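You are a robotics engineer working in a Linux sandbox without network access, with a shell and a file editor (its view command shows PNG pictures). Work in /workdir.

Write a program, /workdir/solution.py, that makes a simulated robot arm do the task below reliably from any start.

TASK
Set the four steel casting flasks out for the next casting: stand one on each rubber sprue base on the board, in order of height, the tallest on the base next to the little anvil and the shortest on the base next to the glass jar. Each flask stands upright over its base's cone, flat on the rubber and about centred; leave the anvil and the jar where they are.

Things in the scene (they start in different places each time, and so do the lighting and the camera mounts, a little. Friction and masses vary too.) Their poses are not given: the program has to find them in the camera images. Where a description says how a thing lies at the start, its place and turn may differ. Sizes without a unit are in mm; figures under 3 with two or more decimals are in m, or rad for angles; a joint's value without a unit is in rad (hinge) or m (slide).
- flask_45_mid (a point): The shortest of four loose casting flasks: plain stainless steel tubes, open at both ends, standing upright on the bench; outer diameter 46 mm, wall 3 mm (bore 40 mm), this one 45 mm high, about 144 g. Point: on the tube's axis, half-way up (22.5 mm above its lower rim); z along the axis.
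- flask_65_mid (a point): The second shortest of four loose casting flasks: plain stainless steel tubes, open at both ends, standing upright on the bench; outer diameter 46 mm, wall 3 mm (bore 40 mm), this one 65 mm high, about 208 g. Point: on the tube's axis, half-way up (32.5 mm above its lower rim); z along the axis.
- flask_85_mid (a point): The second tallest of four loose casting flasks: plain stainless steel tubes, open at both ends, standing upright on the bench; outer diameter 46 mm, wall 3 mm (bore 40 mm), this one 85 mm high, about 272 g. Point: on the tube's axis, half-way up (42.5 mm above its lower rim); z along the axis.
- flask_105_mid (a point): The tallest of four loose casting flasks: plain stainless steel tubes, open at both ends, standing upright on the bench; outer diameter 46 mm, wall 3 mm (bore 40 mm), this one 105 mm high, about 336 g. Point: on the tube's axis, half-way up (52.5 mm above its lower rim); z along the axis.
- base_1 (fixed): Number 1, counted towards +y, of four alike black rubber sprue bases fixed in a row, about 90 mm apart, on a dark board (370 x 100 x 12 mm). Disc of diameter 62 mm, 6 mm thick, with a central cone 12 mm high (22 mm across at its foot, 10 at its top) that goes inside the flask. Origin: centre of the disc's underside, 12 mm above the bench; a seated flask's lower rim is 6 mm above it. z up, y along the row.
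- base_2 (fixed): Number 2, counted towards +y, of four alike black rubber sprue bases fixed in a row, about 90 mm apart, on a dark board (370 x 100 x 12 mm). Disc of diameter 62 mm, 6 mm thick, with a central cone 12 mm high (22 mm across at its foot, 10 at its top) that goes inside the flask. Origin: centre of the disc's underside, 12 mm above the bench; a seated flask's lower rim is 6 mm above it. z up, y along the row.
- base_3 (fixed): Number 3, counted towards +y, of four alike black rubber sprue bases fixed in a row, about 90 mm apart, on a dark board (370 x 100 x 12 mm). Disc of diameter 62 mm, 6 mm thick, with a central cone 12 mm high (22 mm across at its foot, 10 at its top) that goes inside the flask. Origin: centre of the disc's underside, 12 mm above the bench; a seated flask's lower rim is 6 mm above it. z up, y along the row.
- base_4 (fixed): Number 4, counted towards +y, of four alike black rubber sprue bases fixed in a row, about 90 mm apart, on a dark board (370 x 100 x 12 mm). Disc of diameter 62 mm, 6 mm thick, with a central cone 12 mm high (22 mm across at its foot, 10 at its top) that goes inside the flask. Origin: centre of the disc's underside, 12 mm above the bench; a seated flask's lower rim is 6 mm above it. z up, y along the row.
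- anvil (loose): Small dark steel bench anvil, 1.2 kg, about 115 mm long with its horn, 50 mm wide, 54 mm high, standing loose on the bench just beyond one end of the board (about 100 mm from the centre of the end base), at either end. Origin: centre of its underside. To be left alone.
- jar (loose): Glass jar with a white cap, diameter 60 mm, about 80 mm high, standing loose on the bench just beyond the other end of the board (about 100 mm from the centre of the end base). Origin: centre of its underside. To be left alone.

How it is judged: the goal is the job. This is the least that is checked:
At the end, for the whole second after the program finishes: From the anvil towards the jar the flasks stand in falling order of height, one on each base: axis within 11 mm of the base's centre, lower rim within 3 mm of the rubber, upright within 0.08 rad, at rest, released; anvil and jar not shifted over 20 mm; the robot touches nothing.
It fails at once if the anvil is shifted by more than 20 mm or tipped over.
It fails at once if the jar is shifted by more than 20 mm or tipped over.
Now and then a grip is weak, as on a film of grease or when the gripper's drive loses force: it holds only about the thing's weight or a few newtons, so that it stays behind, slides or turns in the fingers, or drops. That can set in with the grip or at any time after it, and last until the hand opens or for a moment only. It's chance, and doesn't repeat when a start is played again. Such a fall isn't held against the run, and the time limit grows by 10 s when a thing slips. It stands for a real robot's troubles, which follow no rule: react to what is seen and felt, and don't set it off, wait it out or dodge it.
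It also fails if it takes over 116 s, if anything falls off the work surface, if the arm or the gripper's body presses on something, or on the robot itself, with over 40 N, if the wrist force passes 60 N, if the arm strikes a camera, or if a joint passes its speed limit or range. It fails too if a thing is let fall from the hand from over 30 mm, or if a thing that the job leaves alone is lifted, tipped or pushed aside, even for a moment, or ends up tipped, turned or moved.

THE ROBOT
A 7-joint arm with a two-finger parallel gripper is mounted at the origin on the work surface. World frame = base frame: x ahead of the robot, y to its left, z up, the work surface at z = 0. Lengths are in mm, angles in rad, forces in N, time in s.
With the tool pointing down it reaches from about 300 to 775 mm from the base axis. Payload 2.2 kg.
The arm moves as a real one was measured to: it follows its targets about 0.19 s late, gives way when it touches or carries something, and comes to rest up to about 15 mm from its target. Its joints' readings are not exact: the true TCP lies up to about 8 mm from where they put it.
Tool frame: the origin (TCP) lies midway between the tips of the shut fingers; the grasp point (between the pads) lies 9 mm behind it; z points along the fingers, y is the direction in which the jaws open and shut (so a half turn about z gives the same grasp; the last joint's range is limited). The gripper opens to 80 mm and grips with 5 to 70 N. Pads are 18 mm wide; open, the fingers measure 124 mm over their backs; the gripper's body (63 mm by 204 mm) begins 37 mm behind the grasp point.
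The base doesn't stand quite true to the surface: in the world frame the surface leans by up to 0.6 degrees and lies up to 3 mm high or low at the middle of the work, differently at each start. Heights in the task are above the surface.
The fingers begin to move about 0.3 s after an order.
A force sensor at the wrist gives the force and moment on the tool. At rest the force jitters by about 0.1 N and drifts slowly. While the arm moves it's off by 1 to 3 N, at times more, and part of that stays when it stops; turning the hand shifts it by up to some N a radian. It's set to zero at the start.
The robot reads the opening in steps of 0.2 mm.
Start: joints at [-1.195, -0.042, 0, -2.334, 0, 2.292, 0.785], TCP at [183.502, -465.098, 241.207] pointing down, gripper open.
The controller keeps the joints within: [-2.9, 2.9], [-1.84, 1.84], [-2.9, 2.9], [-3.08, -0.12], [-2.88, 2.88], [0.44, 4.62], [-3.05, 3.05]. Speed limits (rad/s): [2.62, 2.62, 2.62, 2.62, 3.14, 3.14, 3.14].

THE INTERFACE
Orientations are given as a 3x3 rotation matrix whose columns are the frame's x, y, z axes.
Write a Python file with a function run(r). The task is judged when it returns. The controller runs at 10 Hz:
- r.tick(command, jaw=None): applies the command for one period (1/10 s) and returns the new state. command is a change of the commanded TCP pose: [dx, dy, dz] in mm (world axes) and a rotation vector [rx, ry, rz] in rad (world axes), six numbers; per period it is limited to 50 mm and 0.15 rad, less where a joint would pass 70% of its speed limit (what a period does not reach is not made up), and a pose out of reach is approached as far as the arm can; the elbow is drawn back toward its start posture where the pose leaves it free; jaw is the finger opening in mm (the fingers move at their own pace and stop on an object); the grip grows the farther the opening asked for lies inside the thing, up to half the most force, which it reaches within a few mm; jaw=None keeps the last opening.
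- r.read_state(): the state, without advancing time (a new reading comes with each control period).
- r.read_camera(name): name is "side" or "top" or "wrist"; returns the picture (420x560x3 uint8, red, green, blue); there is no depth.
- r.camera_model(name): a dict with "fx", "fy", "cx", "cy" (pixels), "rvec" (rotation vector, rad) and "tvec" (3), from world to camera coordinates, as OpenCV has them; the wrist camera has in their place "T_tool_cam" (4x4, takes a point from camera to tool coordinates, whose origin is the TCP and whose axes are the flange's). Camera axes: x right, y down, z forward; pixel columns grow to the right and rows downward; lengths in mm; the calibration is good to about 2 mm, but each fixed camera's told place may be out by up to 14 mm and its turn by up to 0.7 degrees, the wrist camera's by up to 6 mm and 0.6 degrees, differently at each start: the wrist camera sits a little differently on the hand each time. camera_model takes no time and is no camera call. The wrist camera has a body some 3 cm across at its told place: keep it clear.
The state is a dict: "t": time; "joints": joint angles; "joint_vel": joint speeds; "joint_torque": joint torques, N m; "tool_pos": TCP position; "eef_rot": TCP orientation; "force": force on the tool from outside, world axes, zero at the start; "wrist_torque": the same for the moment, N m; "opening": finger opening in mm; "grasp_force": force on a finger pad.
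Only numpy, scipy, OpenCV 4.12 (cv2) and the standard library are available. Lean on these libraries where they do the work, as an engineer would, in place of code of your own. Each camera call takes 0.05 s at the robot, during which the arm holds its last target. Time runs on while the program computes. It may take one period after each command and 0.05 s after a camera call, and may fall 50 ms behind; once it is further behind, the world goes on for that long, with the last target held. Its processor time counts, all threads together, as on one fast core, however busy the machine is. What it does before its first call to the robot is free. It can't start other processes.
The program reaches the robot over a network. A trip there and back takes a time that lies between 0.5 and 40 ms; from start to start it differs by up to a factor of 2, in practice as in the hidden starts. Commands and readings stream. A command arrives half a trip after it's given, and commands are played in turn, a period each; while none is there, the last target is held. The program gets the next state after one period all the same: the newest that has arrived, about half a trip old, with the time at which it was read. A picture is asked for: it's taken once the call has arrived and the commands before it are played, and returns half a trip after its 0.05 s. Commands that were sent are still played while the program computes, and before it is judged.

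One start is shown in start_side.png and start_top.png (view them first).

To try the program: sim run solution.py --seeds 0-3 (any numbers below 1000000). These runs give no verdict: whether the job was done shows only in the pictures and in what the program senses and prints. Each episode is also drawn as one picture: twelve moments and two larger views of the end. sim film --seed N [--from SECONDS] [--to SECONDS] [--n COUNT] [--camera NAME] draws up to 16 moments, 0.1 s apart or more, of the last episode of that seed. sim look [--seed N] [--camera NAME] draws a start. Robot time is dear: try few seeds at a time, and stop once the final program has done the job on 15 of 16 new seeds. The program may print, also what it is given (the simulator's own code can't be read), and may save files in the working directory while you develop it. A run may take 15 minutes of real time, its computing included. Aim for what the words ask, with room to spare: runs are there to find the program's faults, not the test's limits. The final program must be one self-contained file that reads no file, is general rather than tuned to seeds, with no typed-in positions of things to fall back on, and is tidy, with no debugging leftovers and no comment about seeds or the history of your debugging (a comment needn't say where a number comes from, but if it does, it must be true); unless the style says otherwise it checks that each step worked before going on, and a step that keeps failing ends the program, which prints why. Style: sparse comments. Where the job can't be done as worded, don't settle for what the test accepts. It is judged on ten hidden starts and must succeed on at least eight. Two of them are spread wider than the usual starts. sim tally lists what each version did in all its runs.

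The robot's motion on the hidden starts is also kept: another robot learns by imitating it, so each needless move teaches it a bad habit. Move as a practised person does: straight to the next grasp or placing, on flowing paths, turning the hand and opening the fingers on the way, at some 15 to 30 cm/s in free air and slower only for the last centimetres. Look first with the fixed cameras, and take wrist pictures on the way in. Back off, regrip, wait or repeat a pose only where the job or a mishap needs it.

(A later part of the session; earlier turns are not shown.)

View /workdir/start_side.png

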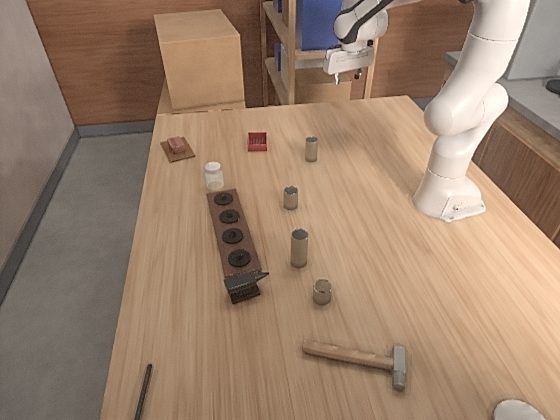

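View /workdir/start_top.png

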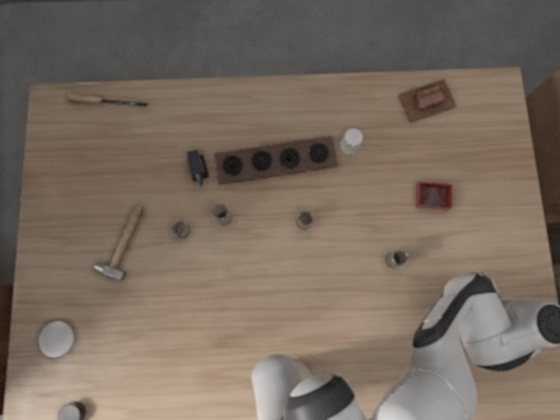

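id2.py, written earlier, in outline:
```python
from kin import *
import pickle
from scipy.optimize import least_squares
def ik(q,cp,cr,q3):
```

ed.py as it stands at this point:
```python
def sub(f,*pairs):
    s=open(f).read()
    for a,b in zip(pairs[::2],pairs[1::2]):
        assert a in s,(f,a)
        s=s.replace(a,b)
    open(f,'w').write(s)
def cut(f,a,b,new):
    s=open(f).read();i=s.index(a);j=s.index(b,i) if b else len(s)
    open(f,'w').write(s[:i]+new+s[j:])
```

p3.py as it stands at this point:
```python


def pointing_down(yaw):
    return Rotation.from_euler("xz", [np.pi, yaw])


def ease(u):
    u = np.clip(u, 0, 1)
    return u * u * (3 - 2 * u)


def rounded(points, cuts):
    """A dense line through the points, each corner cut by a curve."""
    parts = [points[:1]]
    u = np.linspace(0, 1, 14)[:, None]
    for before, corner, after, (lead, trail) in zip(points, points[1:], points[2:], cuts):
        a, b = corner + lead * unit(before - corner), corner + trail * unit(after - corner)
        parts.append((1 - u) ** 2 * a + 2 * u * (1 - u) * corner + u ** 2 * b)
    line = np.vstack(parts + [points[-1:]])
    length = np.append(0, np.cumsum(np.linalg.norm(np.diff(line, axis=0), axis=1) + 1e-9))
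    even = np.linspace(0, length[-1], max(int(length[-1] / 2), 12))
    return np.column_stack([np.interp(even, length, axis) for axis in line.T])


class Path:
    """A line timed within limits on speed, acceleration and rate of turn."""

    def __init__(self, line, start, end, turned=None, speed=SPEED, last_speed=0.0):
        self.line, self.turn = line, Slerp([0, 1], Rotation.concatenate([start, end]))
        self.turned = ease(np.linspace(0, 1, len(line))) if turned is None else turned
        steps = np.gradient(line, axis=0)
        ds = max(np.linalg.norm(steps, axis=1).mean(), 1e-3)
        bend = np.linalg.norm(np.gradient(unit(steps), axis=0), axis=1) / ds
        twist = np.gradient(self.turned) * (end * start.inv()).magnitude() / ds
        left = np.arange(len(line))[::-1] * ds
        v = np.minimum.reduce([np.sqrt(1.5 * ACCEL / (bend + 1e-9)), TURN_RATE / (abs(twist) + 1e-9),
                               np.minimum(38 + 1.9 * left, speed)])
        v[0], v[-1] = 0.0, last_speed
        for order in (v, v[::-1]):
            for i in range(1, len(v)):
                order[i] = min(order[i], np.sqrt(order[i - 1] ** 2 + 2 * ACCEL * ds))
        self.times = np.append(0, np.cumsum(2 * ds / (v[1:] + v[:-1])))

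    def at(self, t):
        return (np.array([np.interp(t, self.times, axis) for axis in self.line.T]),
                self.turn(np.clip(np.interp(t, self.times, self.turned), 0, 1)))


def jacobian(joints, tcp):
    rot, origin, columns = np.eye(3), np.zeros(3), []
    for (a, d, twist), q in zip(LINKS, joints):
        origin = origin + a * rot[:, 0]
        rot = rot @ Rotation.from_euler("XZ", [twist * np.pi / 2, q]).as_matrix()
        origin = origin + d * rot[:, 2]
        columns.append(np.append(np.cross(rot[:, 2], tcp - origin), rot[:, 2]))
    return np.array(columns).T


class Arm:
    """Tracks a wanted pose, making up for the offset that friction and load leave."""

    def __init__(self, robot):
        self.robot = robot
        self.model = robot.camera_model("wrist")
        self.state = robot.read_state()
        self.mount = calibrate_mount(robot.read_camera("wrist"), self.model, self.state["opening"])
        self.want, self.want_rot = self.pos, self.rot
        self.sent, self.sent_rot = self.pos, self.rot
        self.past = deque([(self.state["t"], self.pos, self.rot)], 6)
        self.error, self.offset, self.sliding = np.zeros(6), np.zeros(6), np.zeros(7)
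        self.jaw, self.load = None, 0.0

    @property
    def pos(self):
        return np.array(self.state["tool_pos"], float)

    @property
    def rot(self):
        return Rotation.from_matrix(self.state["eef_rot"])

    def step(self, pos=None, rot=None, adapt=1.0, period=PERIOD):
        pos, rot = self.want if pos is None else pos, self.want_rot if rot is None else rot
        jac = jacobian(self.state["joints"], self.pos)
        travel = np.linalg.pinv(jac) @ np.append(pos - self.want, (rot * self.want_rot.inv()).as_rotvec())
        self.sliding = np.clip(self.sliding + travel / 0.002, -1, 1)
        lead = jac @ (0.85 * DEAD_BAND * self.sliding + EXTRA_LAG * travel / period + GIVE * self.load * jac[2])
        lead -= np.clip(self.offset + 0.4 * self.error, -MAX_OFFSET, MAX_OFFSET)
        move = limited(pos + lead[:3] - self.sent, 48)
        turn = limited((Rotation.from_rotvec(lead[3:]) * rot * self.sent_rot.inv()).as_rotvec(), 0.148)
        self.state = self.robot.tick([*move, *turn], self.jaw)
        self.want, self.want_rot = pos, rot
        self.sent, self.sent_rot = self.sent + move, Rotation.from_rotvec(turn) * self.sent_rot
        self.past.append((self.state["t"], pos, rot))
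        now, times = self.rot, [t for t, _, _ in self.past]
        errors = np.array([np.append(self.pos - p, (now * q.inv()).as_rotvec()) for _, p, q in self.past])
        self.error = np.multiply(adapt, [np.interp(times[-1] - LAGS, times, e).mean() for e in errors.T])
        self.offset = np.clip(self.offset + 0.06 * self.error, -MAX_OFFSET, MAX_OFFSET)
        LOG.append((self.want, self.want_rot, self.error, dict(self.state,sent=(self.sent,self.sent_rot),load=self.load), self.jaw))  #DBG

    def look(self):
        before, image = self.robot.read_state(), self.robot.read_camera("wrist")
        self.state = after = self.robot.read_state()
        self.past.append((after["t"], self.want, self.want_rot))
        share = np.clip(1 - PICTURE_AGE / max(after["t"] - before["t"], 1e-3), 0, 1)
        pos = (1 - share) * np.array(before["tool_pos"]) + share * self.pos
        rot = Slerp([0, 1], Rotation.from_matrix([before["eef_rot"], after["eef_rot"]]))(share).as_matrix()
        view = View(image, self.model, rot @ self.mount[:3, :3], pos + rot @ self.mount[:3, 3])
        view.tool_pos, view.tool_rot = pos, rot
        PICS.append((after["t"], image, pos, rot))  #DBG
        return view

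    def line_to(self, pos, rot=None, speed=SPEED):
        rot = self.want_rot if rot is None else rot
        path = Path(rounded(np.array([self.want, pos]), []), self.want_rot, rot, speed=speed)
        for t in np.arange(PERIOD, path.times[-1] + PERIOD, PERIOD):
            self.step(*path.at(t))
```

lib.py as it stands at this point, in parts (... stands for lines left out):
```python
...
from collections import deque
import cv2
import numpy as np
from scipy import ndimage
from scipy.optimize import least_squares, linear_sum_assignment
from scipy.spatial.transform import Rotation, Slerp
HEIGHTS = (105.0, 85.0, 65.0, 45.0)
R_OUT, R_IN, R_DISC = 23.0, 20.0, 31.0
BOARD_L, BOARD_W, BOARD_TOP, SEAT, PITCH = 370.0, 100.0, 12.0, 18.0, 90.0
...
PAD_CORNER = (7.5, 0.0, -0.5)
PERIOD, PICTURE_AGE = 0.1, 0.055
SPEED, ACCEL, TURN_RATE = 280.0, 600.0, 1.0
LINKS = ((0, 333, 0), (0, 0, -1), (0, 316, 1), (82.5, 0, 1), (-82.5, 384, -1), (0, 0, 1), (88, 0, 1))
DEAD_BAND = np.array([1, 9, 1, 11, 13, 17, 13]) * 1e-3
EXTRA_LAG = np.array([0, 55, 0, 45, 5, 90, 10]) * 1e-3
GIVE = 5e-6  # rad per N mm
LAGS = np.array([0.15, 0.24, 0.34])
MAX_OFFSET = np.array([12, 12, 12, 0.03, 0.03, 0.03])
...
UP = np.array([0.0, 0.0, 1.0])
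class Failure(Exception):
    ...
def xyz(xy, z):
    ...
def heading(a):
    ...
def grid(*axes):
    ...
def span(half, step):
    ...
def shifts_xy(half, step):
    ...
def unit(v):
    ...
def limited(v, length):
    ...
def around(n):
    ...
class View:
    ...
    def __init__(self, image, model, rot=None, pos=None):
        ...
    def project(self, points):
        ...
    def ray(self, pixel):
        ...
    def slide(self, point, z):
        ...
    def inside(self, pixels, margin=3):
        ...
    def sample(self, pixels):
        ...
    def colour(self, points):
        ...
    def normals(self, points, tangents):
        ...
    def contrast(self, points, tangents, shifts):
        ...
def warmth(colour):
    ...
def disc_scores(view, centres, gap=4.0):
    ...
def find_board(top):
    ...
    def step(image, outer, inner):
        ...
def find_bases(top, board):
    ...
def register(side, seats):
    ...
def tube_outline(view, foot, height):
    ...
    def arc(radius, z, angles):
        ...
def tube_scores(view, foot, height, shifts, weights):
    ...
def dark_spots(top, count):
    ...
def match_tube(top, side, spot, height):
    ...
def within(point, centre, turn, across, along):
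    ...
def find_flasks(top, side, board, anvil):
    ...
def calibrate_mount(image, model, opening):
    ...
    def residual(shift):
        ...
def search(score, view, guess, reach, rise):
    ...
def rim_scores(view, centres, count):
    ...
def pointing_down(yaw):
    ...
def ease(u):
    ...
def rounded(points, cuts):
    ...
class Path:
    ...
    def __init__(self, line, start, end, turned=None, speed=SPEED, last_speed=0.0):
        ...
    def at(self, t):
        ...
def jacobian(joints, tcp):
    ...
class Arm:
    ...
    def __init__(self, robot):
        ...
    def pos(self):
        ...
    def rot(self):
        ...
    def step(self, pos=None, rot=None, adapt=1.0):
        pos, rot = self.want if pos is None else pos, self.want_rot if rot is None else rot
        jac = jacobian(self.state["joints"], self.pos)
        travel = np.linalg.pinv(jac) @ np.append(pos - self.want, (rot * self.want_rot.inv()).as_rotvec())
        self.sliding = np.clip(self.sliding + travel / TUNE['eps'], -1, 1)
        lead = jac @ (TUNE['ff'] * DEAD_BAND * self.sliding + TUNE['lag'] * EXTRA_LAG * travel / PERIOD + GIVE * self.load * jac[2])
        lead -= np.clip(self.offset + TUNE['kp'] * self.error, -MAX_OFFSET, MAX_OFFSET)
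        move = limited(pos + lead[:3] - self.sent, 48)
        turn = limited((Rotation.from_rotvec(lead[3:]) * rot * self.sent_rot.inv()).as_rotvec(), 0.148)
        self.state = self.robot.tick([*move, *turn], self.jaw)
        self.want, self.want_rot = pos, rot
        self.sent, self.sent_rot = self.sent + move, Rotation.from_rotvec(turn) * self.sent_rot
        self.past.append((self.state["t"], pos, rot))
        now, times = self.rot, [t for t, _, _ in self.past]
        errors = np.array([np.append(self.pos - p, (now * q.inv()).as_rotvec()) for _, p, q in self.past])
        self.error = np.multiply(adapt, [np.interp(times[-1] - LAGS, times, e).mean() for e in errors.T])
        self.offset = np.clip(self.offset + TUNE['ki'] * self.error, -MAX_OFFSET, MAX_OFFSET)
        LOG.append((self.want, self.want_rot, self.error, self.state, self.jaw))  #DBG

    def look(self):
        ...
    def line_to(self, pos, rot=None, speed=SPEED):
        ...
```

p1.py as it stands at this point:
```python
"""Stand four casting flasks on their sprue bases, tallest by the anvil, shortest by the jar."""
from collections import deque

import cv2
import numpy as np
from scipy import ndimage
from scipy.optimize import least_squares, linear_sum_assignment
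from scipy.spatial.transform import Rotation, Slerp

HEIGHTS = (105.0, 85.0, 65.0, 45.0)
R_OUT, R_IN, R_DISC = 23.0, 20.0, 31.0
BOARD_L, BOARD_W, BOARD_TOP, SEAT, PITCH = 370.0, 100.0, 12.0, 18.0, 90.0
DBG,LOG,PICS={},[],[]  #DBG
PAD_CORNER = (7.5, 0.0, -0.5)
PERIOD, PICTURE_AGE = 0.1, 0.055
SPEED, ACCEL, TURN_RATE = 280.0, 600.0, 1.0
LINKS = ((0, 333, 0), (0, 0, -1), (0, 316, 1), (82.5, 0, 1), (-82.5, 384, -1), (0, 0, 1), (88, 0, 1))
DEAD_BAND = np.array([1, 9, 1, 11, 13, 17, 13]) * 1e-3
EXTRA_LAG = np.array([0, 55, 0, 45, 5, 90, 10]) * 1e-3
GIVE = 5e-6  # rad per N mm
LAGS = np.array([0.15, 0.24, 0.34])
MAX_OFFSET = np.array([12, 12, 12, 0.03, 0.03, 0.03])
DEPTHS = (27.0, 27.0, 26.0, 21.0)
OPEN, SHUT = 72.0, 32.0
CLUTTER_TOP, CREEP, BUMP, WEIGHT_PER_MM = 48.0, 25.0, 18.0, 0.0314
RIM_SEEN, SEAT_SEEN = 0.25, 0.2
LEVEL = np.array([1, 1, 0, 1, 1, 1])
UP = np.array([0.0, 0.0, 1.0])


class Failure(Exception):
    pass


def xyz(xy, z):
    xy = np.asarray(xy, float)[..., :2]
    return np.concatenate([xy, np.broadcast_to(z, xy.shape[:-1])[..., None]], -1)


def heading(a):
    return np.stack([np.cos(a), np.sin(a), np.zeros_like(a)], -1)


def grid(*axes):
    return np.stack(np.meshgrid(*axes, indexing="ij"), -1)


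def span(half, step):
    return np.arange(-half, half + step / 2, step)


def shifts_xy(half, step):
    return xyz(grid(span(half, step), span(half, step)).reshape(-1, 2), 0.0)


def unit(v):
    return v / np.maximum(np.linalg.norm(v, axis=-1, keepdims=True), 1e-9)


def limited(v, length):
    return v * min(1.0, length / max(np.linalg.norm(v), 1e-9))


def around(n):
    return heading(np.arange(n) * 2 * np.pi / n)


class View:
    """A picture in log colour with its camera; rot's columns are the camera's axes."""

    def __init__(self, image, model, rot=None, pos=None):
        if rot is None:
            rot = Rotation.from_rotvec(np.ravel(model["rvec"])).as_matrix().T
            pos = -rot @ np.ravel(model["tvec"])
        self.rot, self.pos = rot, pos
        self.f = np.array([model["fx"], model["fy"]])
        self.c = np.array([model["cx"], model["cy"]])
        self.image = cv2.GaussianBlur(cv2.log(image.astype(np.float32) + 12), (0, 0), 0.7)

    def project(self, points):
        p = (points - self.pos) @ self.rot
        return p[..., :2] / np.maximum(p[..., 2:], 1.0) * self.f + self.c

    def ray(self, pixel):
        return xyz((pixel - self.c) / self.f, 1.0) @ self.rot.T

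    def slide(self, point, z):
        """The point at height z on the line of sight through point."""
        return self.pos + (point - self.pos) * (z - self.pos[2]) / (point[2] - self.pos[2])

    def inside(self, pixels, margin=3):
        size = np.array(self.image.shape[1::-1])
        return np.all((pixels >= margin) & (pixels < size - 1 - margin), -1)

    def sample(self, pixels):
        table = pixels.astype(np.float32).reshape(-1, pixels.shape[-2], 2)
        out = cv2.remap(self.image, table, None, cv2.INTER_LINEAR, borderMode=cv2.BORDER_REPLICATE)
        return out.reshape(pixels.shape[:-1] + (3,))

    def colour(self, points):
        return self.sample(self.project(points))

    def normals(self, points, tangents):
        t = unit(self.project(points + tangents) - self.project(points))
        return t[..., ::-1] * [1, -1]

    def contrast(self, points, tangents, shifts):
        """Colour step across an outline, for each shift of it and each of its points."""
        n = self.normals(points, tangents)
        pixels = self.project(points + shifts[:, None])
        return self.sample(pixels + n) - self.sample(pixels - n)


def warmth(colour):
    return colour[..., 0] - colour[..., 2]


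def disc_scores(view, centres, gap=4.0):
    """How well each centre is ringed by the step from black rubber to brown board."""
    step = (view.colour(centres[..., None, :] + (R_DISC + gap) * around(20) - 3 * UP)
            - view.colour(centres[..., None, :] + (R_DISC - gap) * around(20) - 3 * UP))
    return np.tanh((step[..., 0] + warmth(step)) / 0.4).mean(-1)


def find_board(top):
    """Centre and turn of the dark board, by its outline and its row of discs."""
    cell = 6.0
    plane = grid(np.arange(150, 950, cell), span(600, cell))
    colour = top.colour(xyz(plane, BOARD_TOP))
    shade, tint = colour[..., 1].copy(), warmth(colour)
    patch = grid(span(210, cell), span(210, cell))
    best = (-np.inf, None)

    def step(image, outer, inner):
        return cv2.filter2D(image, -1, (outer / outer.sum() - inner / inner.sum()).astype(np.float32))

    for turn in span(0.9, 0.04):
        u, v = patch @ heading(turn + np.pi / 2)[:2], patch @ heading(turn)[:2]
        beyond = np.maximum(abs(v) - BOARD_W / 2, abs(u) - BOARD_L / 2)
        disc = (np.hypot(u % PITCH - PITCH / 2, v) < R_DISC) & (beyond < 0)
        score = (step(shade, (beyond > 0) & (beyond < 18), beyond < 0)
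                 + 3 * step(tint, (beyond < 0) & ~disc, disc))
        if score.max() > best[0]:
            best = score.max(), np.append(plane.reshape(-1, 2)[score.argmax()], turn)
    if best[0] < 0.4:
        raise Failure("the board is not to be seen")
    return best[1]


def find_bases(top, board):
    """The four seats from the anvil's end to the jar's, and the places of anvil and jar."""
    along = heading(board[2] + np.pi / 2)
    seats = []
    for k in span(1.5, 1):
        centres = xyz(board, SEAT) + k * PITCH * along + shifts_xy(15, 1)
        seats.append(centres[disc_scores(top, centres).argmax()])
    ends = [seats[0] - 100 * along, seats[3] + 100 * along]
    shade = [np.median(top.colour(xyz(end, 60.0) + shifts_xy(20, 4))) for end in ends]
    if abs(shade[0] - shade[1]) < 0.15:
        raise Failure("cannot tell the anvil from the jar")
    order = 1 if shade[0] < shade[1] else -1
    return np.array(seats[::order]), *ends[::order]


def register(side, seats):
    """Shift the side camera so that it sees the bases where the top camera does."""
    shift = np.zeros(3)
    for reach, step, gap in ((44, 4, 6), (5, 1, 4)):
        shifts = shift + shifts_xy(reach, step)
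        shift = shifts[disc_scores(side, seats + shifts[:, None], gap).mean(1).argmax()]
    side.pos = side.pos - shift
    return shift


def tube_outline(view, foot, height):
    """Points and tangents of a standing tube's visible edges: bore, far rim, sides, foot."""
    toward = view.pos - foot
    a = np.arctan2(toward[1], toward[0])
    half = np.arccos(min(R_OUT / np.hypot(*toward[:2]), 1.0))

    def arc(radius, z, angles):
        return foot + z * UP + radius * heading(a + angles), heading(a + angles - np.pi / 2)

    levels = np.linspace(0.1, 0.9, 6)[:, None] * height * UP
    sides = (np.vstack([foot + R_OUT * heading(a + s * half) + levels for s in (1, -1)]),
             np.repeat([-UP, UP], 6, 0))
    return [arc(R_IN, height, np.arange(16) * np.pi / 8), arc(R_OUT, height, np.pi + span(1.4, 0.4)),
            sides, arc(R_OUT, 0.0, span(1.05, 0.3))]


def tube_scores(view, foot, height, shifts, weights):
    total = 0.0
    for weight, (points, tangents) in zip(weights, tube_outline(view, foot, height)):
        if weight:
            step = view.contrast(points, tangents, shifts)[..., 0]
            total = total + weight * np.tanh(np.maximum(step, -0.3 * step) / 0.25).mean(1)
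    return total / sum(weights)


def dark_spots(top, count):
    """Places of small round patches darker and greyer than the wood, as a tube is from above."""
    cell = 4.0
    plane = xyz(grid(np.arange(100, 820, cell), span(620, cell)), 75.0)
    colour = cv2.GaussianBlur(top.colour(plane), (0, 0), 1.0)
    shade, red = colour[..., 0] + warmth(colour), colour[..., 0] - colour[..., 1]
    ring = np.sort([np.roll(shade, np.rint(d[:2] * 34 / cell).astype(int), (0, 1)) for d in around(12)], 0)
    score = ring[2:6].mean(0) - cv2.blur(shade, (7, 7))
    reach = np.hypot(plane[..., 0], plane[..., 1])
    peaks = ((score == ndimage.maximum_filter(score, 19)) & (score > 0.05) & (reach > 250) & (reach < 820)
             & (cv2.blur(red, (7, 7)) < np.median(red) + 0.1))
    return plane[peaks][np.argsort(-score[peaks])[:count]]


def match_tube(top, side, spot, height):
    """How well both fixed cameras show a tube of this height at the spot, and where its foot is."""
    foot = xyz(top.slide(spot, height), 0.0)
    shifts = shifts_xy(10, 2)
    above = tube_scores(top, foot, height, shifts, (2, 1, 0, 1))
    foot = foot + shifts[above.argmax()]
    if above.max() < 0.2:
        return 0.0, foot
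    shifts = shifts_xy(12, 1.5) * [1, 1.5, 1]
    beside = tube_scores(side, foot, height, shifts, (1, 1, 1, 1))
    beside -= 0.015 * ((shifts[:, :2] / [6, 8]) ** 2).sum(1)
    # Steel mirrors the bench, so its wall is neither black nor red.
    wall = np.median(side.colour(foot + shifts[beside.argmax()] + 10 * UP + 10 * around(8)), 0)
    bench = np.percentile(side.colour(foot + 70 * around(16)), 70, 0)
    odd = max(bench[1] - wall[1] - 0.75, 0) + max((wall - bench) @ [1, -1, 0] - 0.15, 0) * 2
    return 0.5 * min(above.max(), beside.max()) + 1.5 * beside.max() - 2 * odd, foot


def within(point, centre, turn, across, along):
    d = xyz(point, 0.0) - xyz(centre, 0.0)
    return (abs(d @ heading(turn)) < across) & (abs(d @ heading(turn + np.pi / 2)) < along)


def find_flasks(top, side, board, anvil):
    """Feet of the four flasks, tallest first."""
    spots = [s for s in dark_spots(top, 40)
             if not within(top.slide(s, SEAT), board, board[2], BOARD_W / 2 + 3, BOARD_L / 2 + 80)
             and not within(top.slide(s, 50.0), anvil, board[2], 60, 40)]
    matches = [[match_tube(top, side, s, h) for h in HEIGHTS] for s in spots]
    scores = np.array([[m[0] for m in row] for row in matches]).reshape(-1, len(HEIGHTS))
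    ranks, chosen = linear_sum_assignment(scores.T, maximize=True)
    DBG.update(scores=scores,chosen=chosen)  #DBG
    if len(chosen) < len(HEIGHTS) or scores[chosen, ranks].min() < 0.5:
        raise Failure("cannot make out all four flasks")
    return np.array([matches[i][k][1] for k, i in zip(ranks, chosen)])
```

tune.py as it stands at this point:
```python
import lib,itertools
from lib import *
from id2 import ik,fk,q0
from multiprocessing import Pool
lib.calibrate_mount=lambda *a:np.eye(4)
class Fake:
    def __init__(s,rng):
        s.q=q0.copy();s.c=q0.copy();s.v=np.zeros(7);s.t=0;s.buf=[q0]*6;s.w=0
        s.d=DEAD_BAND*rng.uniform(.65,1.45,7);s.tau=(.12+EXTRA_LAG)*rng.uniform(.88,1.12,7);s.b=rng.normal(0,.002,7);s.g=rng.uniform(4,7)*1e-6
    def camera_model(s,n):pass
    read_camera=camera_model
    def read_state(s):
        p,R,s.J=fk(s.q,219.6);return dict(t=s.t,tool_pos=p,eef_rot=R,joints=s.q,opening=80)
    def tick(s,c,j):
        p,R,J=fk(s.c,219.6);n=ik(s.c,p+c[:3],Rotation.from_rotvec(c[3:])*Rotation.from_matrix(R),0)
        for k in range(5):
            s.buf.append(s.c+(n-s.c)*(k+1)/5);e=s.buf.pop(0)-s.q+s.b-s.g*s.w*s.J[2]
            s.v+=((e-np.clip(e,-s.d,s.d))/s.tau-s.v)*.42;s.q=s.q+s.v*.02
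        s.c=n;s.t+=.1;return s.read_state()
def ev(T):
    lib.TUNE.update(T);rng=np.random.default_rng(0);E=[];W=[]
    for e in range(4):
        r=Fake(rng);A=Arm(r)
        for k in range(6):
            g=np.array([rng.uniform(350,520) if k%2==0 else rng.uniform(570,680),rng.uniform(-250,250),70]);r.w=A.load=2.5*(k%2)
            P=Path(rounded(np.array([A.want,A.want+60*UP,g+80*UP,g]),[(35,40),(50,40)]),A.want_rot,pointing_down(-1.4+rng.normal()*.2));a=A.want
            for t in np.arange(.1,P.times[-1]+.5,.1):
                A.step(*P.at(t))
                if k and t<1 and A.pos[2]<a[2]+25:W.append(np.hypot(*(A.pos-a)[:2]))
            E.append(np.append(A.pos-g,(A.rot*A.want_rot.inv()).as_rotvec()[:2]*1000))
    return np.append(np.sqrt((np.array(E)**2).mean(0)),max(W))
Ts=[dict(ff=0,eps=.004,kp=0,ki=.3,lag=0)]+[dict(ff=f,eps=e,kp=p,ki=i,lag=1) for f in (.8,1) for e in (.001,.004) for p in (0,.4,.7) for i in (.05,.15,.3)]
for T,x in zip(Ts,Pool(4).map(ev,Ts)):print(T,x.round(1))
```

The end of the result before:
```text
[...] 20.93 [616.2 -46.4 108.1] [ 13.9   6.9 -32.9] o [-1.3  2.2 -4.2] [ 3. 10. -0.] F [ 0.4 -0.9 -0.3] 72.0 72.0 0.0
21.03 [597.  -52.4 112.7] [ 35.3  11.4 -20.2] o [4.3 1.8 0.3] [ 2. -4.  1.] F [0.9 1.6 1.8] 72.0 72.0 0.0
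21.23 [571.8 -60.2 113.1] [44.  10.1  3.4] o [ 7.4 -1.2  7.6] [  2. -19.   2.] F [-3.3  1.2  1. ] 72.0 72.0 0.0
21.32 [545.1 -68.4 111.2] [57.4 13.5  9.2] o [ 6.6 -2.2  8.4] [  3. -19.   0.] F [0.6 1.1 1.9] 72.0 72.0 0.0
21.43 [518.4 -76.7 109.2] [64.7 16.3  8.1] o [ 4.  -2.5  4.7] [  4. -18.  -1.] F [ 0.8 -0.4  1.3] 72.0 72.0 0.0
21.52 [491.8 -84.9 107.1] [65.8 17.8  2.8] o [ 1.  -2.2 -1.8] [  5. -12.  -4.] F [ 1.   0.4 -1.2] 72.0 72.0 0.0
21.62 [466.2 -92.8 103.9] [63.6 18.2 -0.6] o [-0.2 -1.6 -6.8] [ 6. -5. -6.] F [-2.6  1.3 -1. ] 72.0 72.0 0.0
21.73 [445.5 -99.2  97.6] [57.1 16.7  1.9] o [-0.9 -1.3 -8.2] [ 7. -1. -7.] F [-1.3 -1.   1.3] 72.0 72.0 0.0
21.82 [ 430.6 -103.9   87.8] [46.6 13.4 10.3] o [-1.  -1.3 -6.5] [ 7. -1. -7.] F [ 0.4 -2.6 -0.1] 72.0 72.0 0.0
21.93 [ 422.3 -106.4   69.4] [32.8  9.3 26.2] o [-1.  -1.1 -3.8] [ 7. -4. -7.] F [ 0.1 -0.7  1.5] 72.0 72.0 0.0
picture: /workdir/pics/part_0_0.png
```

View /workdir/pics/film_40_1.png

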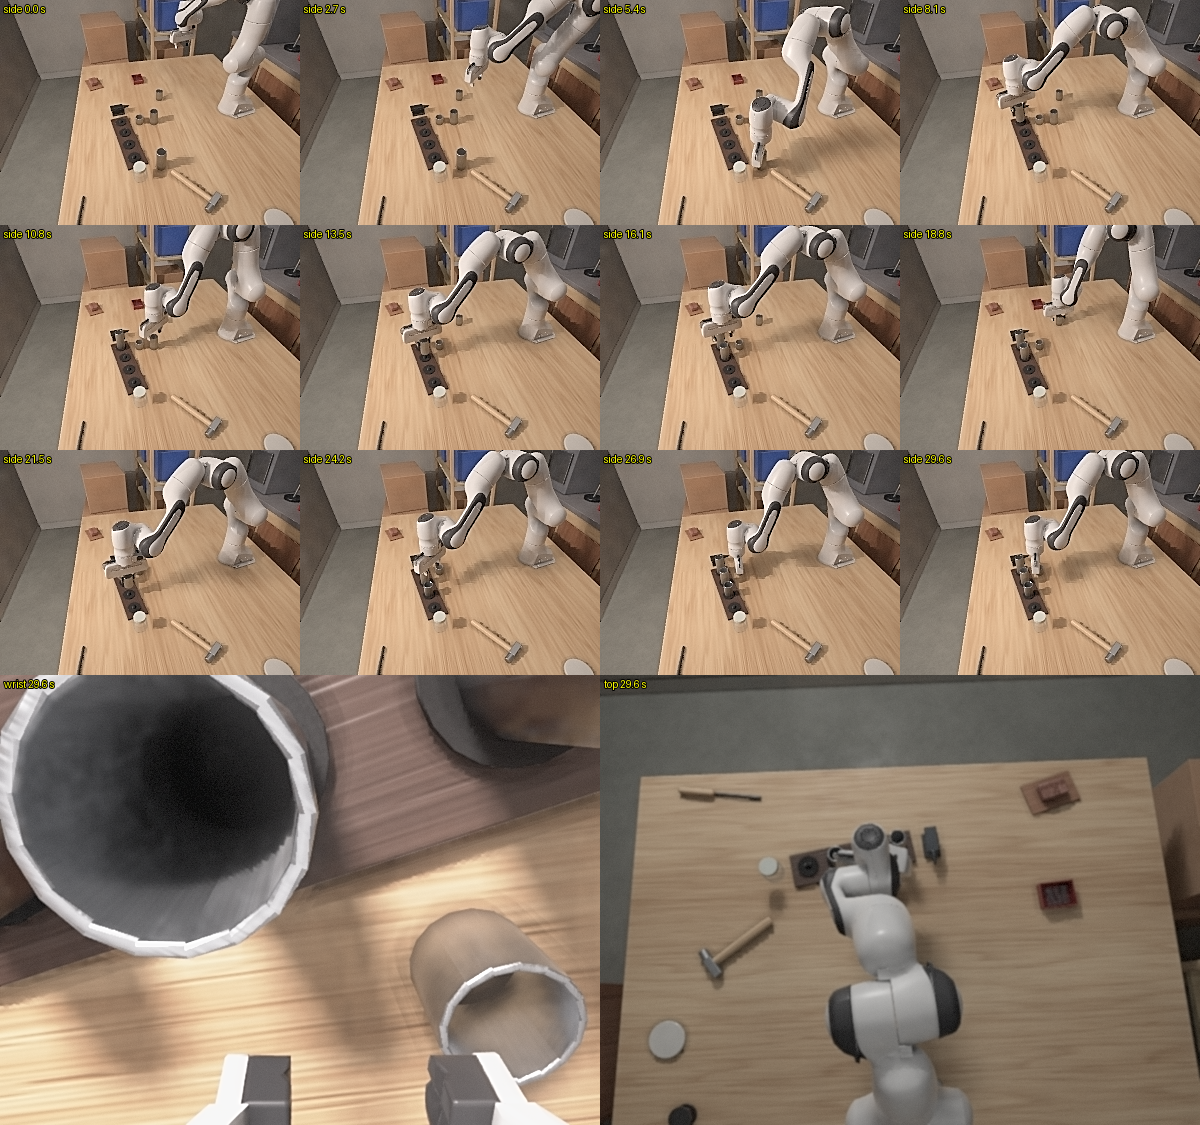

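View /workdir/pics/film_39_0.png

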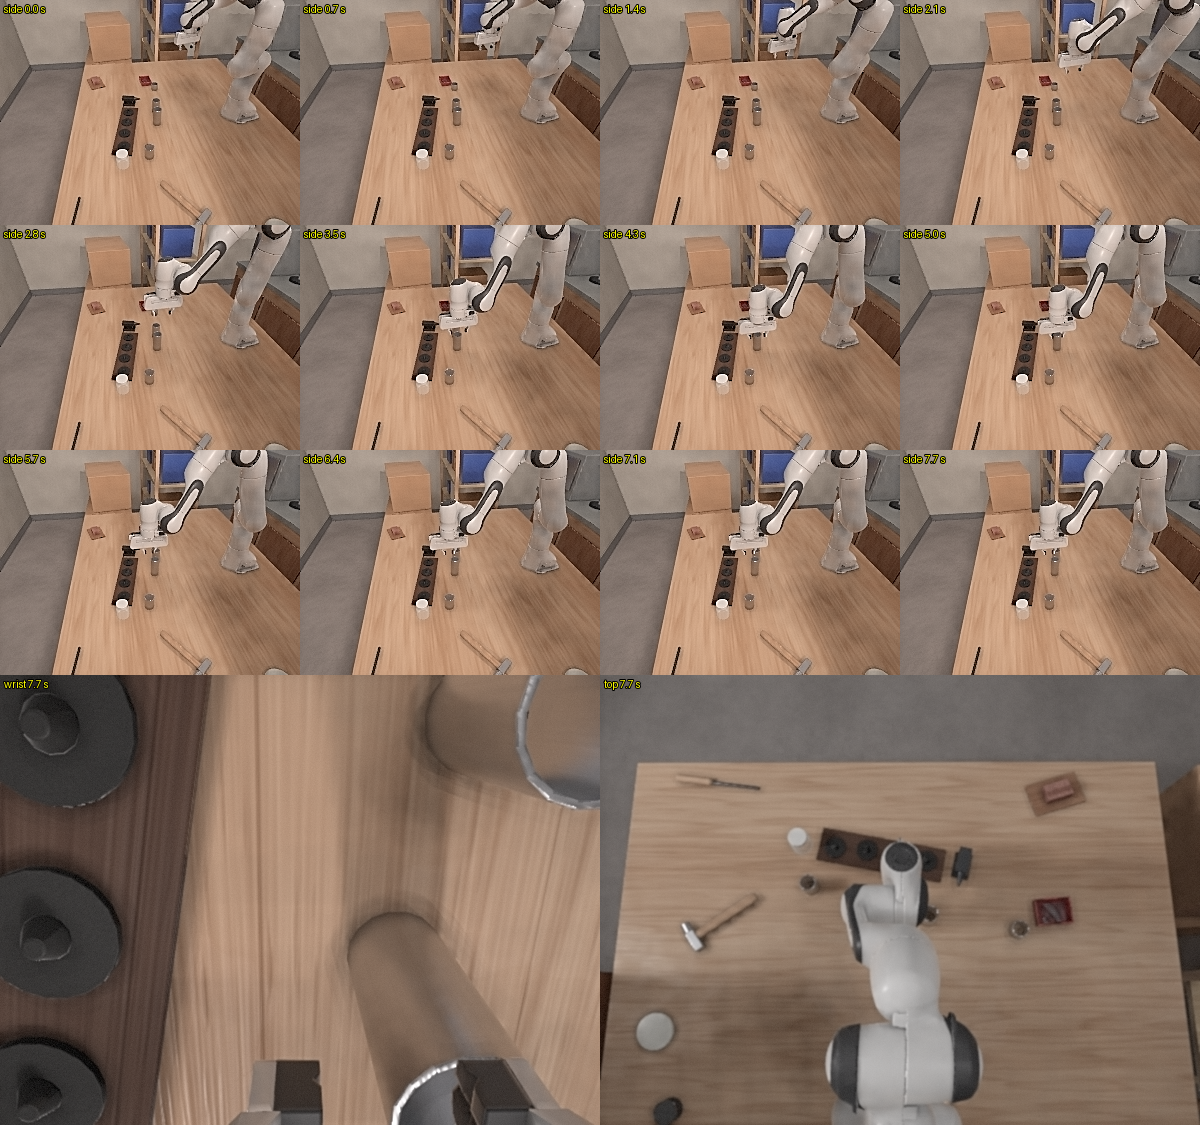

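```bash
cd /workdir; cat p1.py p2.py p3.py p4.py > lib.py; cat > t6.py <<'E'
from lib import *
import pickle
np.set_printoptions(precision=3,suppress=True,linewidth=160)
G={'r0':[((478,21,110),(3.0,3.5))],'r1':[((523,333,106),(4.1,4.7)),((495,25,83),(10.4,10.7)),((412,-198,65),(17.4,17.9)),((578,11,45),(24.7,25.4))],
'r2':[((423,-288,100),(2.1,2.7)),((379,275,84),(9.3,9.7)),((465,210,63),(15.7,16.1)),((425,-105,41),(22.0,22.3))]}
obs=[]
for n,gs in G.items():
    d=pickle.load(open(f'data/{n}.pkl','rb'));M=d['mount'];T=np.array([l[3]['t'] for l in d['L']]);P=np.array([l[3]['tool_pos'] for l in d['L']])
    for g,ts in gs:
        o=[]
        for t in ts:
            t,im,p,R=min(d['P'],key=lambda x:abs(x[0]-t));v=View(im,d['m'],R@M[:3,:3],p+R@M[:3,3]);f,_=search(rim_scores,v,np.array(g,float),8,4)
            i=np.searchsorted(T,t);vel=(P[i]-P[i-1])/(T[i]-T[i-1]);vel=(vel*2+(P[i-1]-P[i-2])/.1)/3
            o.append((f,R,vel,(f-v.pos)@v.rot,v.project(f)))
        a,b=o;print(n,'diff tool',a[1].T@(a[0]-b[0]),'dvel',a[1].T@(a[2]-b[2]),a[4].round(),b[4].round(),a[3][2].round(),b[3][2].round());obs.append(o)
def res(x):
    def c(o):
        f,R,v,p,_=o;r2=(p[0]**2+p[1]**2)/p[2]**2
        q=Rotation.from_rotvec([x[1],0,0]).apply(p*np.array([1+x[3]*r2,1+x[3]*r2,1])/(1+2*x[3]*r2)*(1+x[2]))
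        return f-v*x[0]+R@M[:3,:3]@(q-p)
    return np.concatenate([c(a)-c(b) for a,b in obs])
for m in ([1,0,0,0],[1,1,0,0],[1,0,1,0],[1,0,0,1],[1,1,1,1]):
    r=least_squares(lambda x:res(x*m),np.zeros(4));print(r.x*m,r.fun.std())
I=[]
for n,ts in (('r1',(7.8,8.1,9.7,16,23.5)),('r2',(6.7,8.1,14.8,21.1,27.7))):
    d=pickle.load(open(f'data/{n}.pkl','rb'));I.append(np.hstack([min(d['P'],key=lambda x:abs(x[0]-t))[1][:,130:530,::-1] for t in ts]))
cv2.imwrite('w.png',np.vstack(I))
E
python3 t6.py
cat > id3.py <<'E'
from id2 import *
for sd in (1,2):
    L=pickle.load(open(f'data/r{sd}.pkl','rb'))['L']
    Q=np.array([l[3]['joints'] for l in L]);T=np.array([l[3]['t'] for l in L]);q=q0;C=[]
    for l in L:
        q=ik(q,*l[3]['sent'],np.interp(l[3]['t']+.21,T,Q[:,2]));C.append(q)
    C=np.array(C);G=np.array([-fk(q)[2][2]/1000*l[3]['load'] for q,l in zip(Q,L)])
    tt=np.arange(T[0]-.2,T[-1]+.02,.02);kt=np.c_[T-.0999,T].ravel();kc=np.stack([np.vstack([q0,C[:-1]]),C],1).reshape(-1,7)
    def sim(x):
        d,tau,m,dl,c=x[:7],x[7:14],x[14:21],x[21],x[22]
        u=np.array([np.interp(tt-dl,kt,kc[:,j])+c*np.interp(tt-.15,T,G[:,j])+x[23+j] for j in range(7)]).T
        q=Q[0].copy();v=np.zeros(7);O=[]
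        for ui in u:
            e=ui-q;w=v+(e/tau-v)*m;v=w-np.clip(w,-d/tau*m,d/tau*m);q=q+v*.02;O.append(q)
        O=np.array(O);return np.array([np.interp(T,tt,O[:,j]) for j in range(7)]).T
    Js=np.array([fk(q)[2] for q in Q])*np.array([1,1,1,300,300,300])[:,None]
    f=lambda x:np.einsum('nij,nj->ni',Js,sim(x)-Q).ravel()
    r=least_squares(f,[.01]*7+[.12]*7+[.4]*7+[.08,.003]+[0]*7,bounds=([0]*7+[.04]*7+[.05]*7+[0,0]+[-.01]*7,[.05]*7+[.4]*7+[1]*7+[.2,.02]+[.01]*7),x_scale=[.01]*7+[.1]*7+[.5]*7+[.1,.001]+[.01]*7,loss='soft_l1',max_nfev=40)
    print(r.x[:21].reshape(3,7),r.x[21:],f(r.x).reshape(-1,6).std(0),sep='\n')
E
python3 id3.py
```

View /workdir/w.png

```text
r0 diff tool [3.791 0.457 0.544] dvel [-191.035 -116.943   -7.484] [294. 303.] [336. 381.] 191.0 124.0
r1 diff tool [2.732 0.139 0.953] dvel [ -20.272 -223.824  -39.218] [212. 207.] [323. 376.] 179.0 123.0
r1 diff tool [ 2.242  0.42  -0.009] dvel [-136.092  118.698  -29.27 ] [408. 329.] [336. 323.] 169.0 132.0
r1 diff tool [ 1.873 -0.743  1.5  ] dvel [ 62.518 151.401 -19.524] [422. 189.] [342. 344.] 166.0 125.0
r1 diff tool [2.33  3.102 2.011] dvel [-18.541  96.449 -85.314] [489. 266.] [331. 346.] 185.0 128.0
r2 diff tool [2.474 2.33  3.002] dvel [-123.165 -252.702  -72.558] [261. 263.] [340. 378.] 203.0 117.0
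r2 diff tool [ 1.687 -0.77   1.021] dvel [-87.423 217.746   0.951] [417. 355.] [349. 365.] 174.0 134.0
r2 diff tool [ 2.425 -0.698  0.992] dvel [-89.423 204.503 -11.931] [418. 338.] [346. 370.] 177.0 133.0
r2 diff tool [1.146 0.096 1.492] dvel [ 57.856 178.256  -8.948] [409. 259.] [333. 336.] 158.0 134.0
[-0.007  0.     0.     0.   ] 1.3098749888724441
[-0.005 -0.036  0.     0.   ] 0.9107813189523685
[-0.009  0.    -0.025  0.   ] 1.281877065132753
[-0.007  0.     0.     0.017] 1.3304923181743102
[-0.007 -0.033 -0.021 -0.007] 0.7543040455141405
[[0.0009 0.0046 0.001  0.0027 0.011  0.0176 0.0125]
 [0.1116 0.1834 0.1032 0.1802 0.128  0.1879 0.1209]
 [0.221  0.2462 0.1787 0.3466 1.     0.6647 0.744 ]]
[ 0.1316  0.0038 -0.005   0.0013  0.003  -0.0029 -0.0033  0.0006  0.0024]
[3.0026 1.5143 3.4691 1.8843 1.681  1.2654]
[[0.0021 0.009  0.0017 0.006  0.0171 0.0164 0.0188]
 [0.1002 0.1685 0.101  0.1725 0.1156 0.2021 0.1071]
 [0.1961 0.2346 0.2219 0.3133 0.9994 0.753  0.8583]]
[ 0.1353  0.0051  0.0015  0.0006 -0.0029 -0.0027  0.0016 -0.0014 -0.0021]
[2.1473 1.5248 3.4681 1.7193 1.1973 1.286 ]
```

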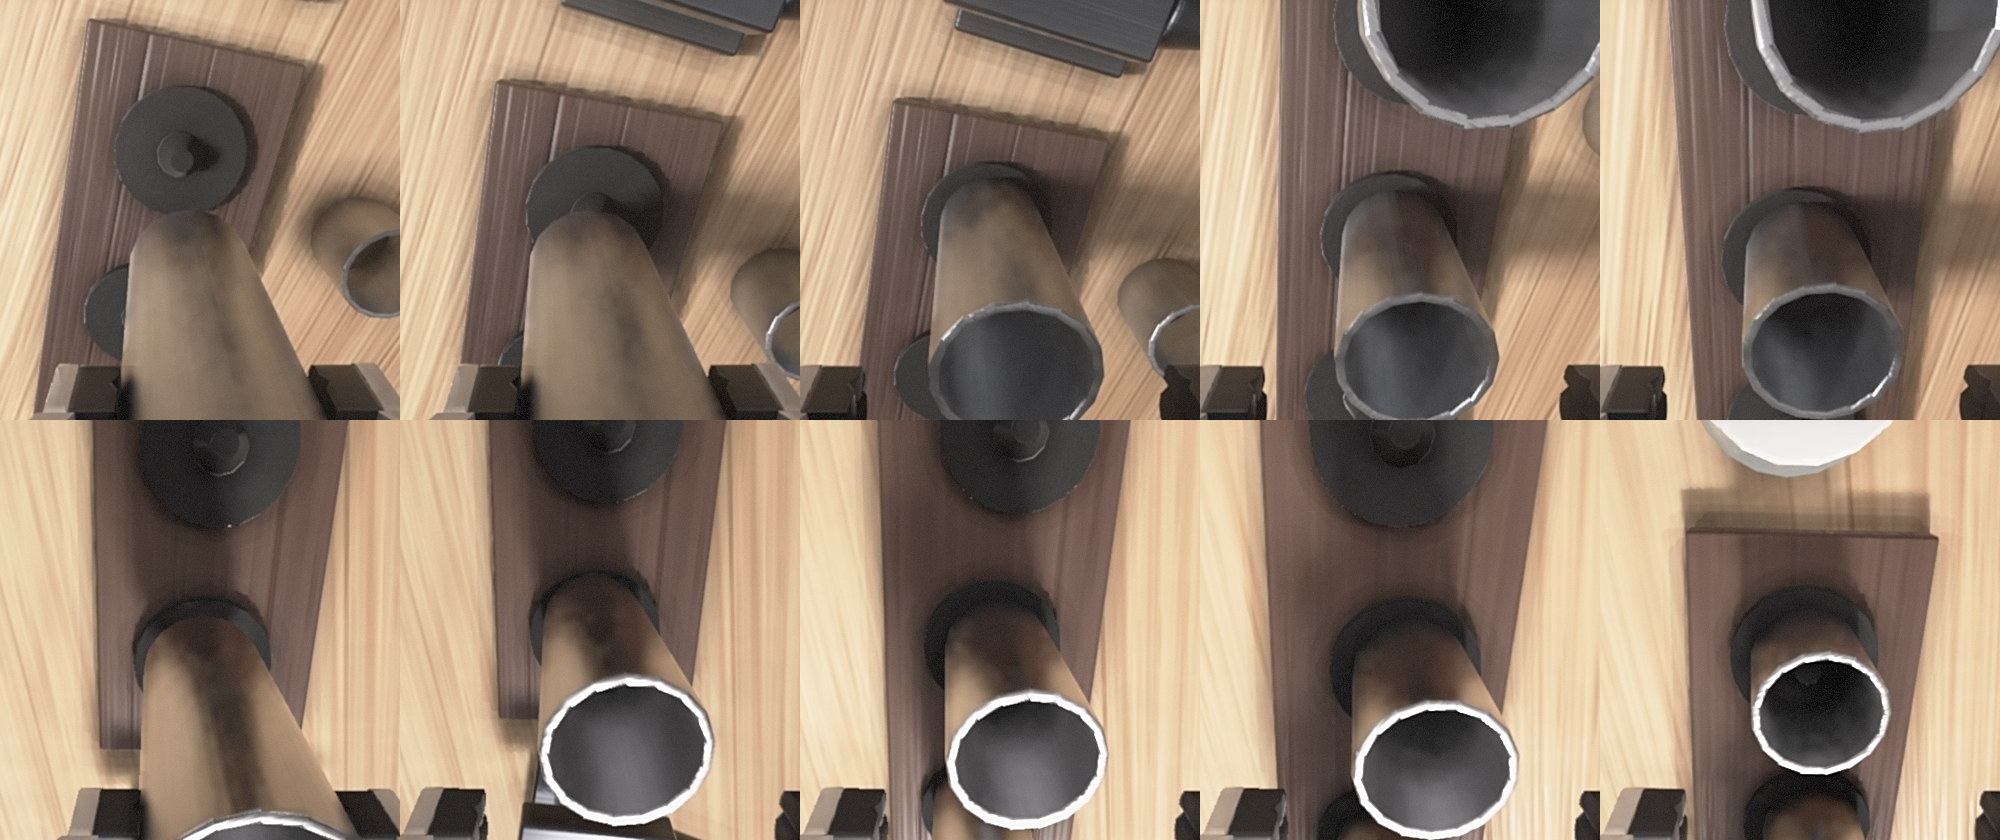

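```bash
cd /workdir; cat p1.py p2.py p3.py p4.py > lib.py; python3 - <<'E'
from ed import *
sub('lib.py',"travel / 0.002","travel / TUNE['eps']","0.85 * DEAD","TUNE['ff'] * DEAD","+ EXTRA_LAG *","+ TUNE['lag']*EXTRA_LAG *","0.4 * self.error","TUNE['kp'] * self.error","0.06 * self.error","TUNE['ki'] * self.error","times[-1] - LAGS","times[-1] - TUNE['L']-np.array([-.08,0,.08])","DBG,LOG,PICS=","TUNE={};DBG,LOG,PICS=",
"[1, 9, 1, 11, 13, 17, 13]","[1.5, 8, 1.5, 7, 14, 17, 15]","[0, 55, 0, 45, 5, 90, 10]","[0, 70, 0, 70, 15, 90, 10]","280.0, 600.0","260.0, 500.0")
sub('tune.py',"(.12+EXTRA_LAG)","(.105+EXTRA_LAG)","[q0]*6","[q0]*7","s.v+=((e-np.clip(e,-s.d,s.d))/s.tau-s.v)*.42;","m=np.array([.21,.24,.2,.33,1,.7,.8]);w=s.v+(e/s.tau-s.v)*m;s.v=w-np.clip(w,-s.d/s.tau*m,s.d/s.tau*m);","rng.uniform(4,7)","rng.uniform(3.5,6)","times[-1]+.5","times[-1]+.35")
cut('tune.py',"Ts=","for T,x","Ts=[dict(ff=f,eps=.003,kp=p,ki=i,lag=l,L=L) for f in (.9,) for l,L in ((1,.24),(1,.22),(.5,.25),(.5,.27),(0,.27),(0,.29)) for p in (0,.25,.5) for i in (.02,.06)]\n")
E
OMP_NUM_THREADS=1 python3 tune.py
```

```text
{'ff': 0.9, 'eps': 0.003, 'kp': 0, 'ki': 0.02, 'lag': 1, 'L': 0.24} [ 3.4  1.6  2.5  3.8 10.9  6.6]
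{'ff': 0.9, 'eps': 0.003, 'kp': 0, 'ki': 0.06, 'lag': 1, 'L': 0.24} [ 3.6  1.7  3.6  5.5 11.5  6.8]
{'ff': 0.9, 'eps': 0.003, 'kp': 0.25, 'ki': 0.02, 'lag': 1, 'L': 0.24} [2.5 1.2 1.5 3.  7.9 5.1]
{'ff': 0.9, 'eps': 0.003, 'kp': 0.25, 'ki': 0.06, 'lag': 1, 'L': 0.24} [2.5 1.3 2.1 4.  7.7 5.7]
{'ff': 0.9, 'eps': 0.003, 'kp': 0.5, 'ki': 0.02, 'lag': 1, 'L': 0.24} [1.9 0.9 0.9 2.5 5.7 4.3]
{'ff': 0.9, 'eps': 0.003, 'kp': 0.5, 'ki': 0.06, 'lag': 1, 'L': 0.24} [1.8 0.9 1.3 3.2 5.1 5.2]
{'ff': 0.9, 'eps': 0.003, 'kp': 0, 'ki': 0.02, 'lag': 1, 'L': 0.22} [ 3.4  1.7  2.6  3.8 10.9  6.6]
{'ff': 0.9, 'eps': 0.003, 'kp': 0, 'ki': 0.06, 'lag': 1, 'L': 0.22} [ 4.4  1.9  3.9  5.6 11.9  9.5]
{'ff': 0.9, 'eps': 0.003, 'kp': 0.25, 'ki': 0.02, 'lag': 1, 'L': 0.22} [2.7 1.4 1.9 3.1 8.3 5.6]
{'ff': 0.9, 'eps': 0.003, 'kp': 0.25, 'ki': 0.06, 'lag': 1, 'L': 0.22} [3.2 1.4 2.5 4.5 8.4 7.5]
{'ff': 0.9, 'eps': 0.003, 'kp': 0.5, 'ki': 0.02, 'lag': 1, 'L': 0.22} [2.1 1.  1.2 2.6 6.  4.6]
{'ff': 0.9, 'eps': 0.003, 'kp': 0.5, 'ki': 0.06, 'lag': 1, 'L': 0.22} [2.3 1.  1.4 3.4 5.6 5.9]
{'ff': 0.9, 'eps': 0.003, 'kp': 0, 'ki': 0.02, 'lag': 0.5, 'L': 0.25} [ 3.8  1.6  2.2  4.  11.5  6.7]
{'ff': 0.9, 'eps': 0.003, 'kp': 0, 'ki': 0.06, 'lag': 0.5, 'L': 0.25} [ 4.5  2.2  3.3  5.8 12.2  9. ]
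{'ff': 0.9, 'eps': 0.003, 'kp': 0.25, 'ki': 0.02, 'lag': 0.5, 'L': 0.25} [3.3 1.3 1.8 3.3 9.3 6. ]
{'ff': 0.9, 'eps': 0.003, 'kp': 0.25, 'ki': 0.06, 'lag': 0.5, 'L': 0.25} [3.7 1.8 2.4 4.7 9.3 7.6]
{'ff': 0.9, 'eps': 0.003, 'kp': 0.5, 'ki': 0.02, 'lag': 0.5, 'L': 0.25} [2.8 1.  1.3 2.8 7.2 5.6]
{'ff': 0.9, 'eps': 0.003, 'kp': 0.5, 'ki': 0.06, 'lag': 0.5, 'L': 0.25} [3.  1.3 1.6 3.7 6.8 6.8]
{'ff': 0.9, 'eps': 0.003, 'kp': 0, 'ki': 0.02, 'lag': 0.5, 'L': 0.27} [ 4.   2.1  2.   4.  11.5  7.2]
{'ff': 0.9, 'eps': 0.003, 'kp': 0, 'ki': 0.06, 'lag': 0.5, 'L': 0.27} [ 3.9  3.6  3.   5.7 11.6  9.2]
{'ff': 0.9, 'eps': 0.003, 'kp': 0.25, 'ki': 0.02, 'lag': 0.5, 'L': 0.27} [3.3 1.7 1.5 3.3 9.1 6. ]
{'ff': 0.9, 'eps': 0.003, 'kp': 0.25, 'ki': 0.06, 'lag': 0.5, 'L': 0.27} [3.2 2.7 2.  4.5 8.7 6.9]
{'ff': 0.9, 'eps': 0.003, 'kp': 0.5, 'ki': 0.02, 'lag': 0.5, 'L': 0.27} [2.8 1.3 1.1 2.7 7.2 5.5]
{'ff': 0.9, 'eps': 0.003, 'kp': 0.5, 'ki': 0.06, 'lag': 0.5, 'L': 0.27} [2.7 1.8 1.5 3.6 6.8 5.6]
{'ff': 0.9, 'eps': 0.003, 'kp': 0, 'ki': 0.02, 'lag': 0, 'L': 0.27} [ 4.6  2.   2.   4.5 12.8  8.6]
{'ff': 0.9, 'eps': 0.003, 'kp': 0, 'ki': 0.06, 'lag': 0, 'L': 0.27} [ 5.4  3.7  3.1  6.3 13.8 12.1]
{'ff': 0.9, 'eps': 0.003, 'kp': 0.25, 'ki': 0.02, 'lag': 0, 'L': 0.27} [ 4.1  1.8  1.9  3.8 10.8  7.2]
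{'ff': 0.9, 'eps': 0.003, 'kp': 0.25, 'ki': 0.06, 'lag': 0, 'L': 0.27} [ 4.7  2.8  2.6  5.2 11.2  9.7]
{'ff': 0.9, 'eps': 0.003, 'kp': 0.5, 'ki': 0.02, 'lag': 0, 'L': 0.27} [3.6 1.4 1.6 3.2 8.7 6.3]
{'ff': 0.9, 'eps': 0.003, 'kp': 0.5, 'ki': 0.06, 'lag': 0, 'L': 0.27} [3.9 2.  2.  4.4 8.6 8.3]
{'ff': 0.9, 'eps': 0.003, 'kp': 0, 'ki': 0.02, 'lag': 0, 'L': 0.29} [ 4.8  2.7  1.8  4.5 12.7  9.5]
{'ff': 0.9, 'eps': 0.003, 'kp': 0, 'ki': 0.06, 'lag': 0, 'L': 0.29} [ 4.9  5.1  2.7  6.1 13.2 12.2]
{'ff': 0.9, 'eps': 0.003, 'kp': 0.25, 'ki': 0.02, 'lag': 0, 'L': 0.29} [ 4.2  2.3  1.5  3.7 10.7  7.3]
{'ff': 0.9, 'eps': 0.003, 'kp': 0.25, 'ki': 0.06, 'lag': 0, 'L': 0.29} [ 4.3  3.6  2.1  5.  10.7  9.6]
{'ff': 0.9, 'eps': 0.003, 'kp': 0.5, 'ki': 0.02, 'lag': 0, 'L': 0.29} [3.7 1.7 1.3 3.1 8.9 6.6]
{'ff': 0.9, 'eps': 0.003, 'kp': 0.5, 'ki': 0.06, 'lag': 0, 'L': 0.29} [3.8 2.5 1.7 4.4 8.7 7.9]
```

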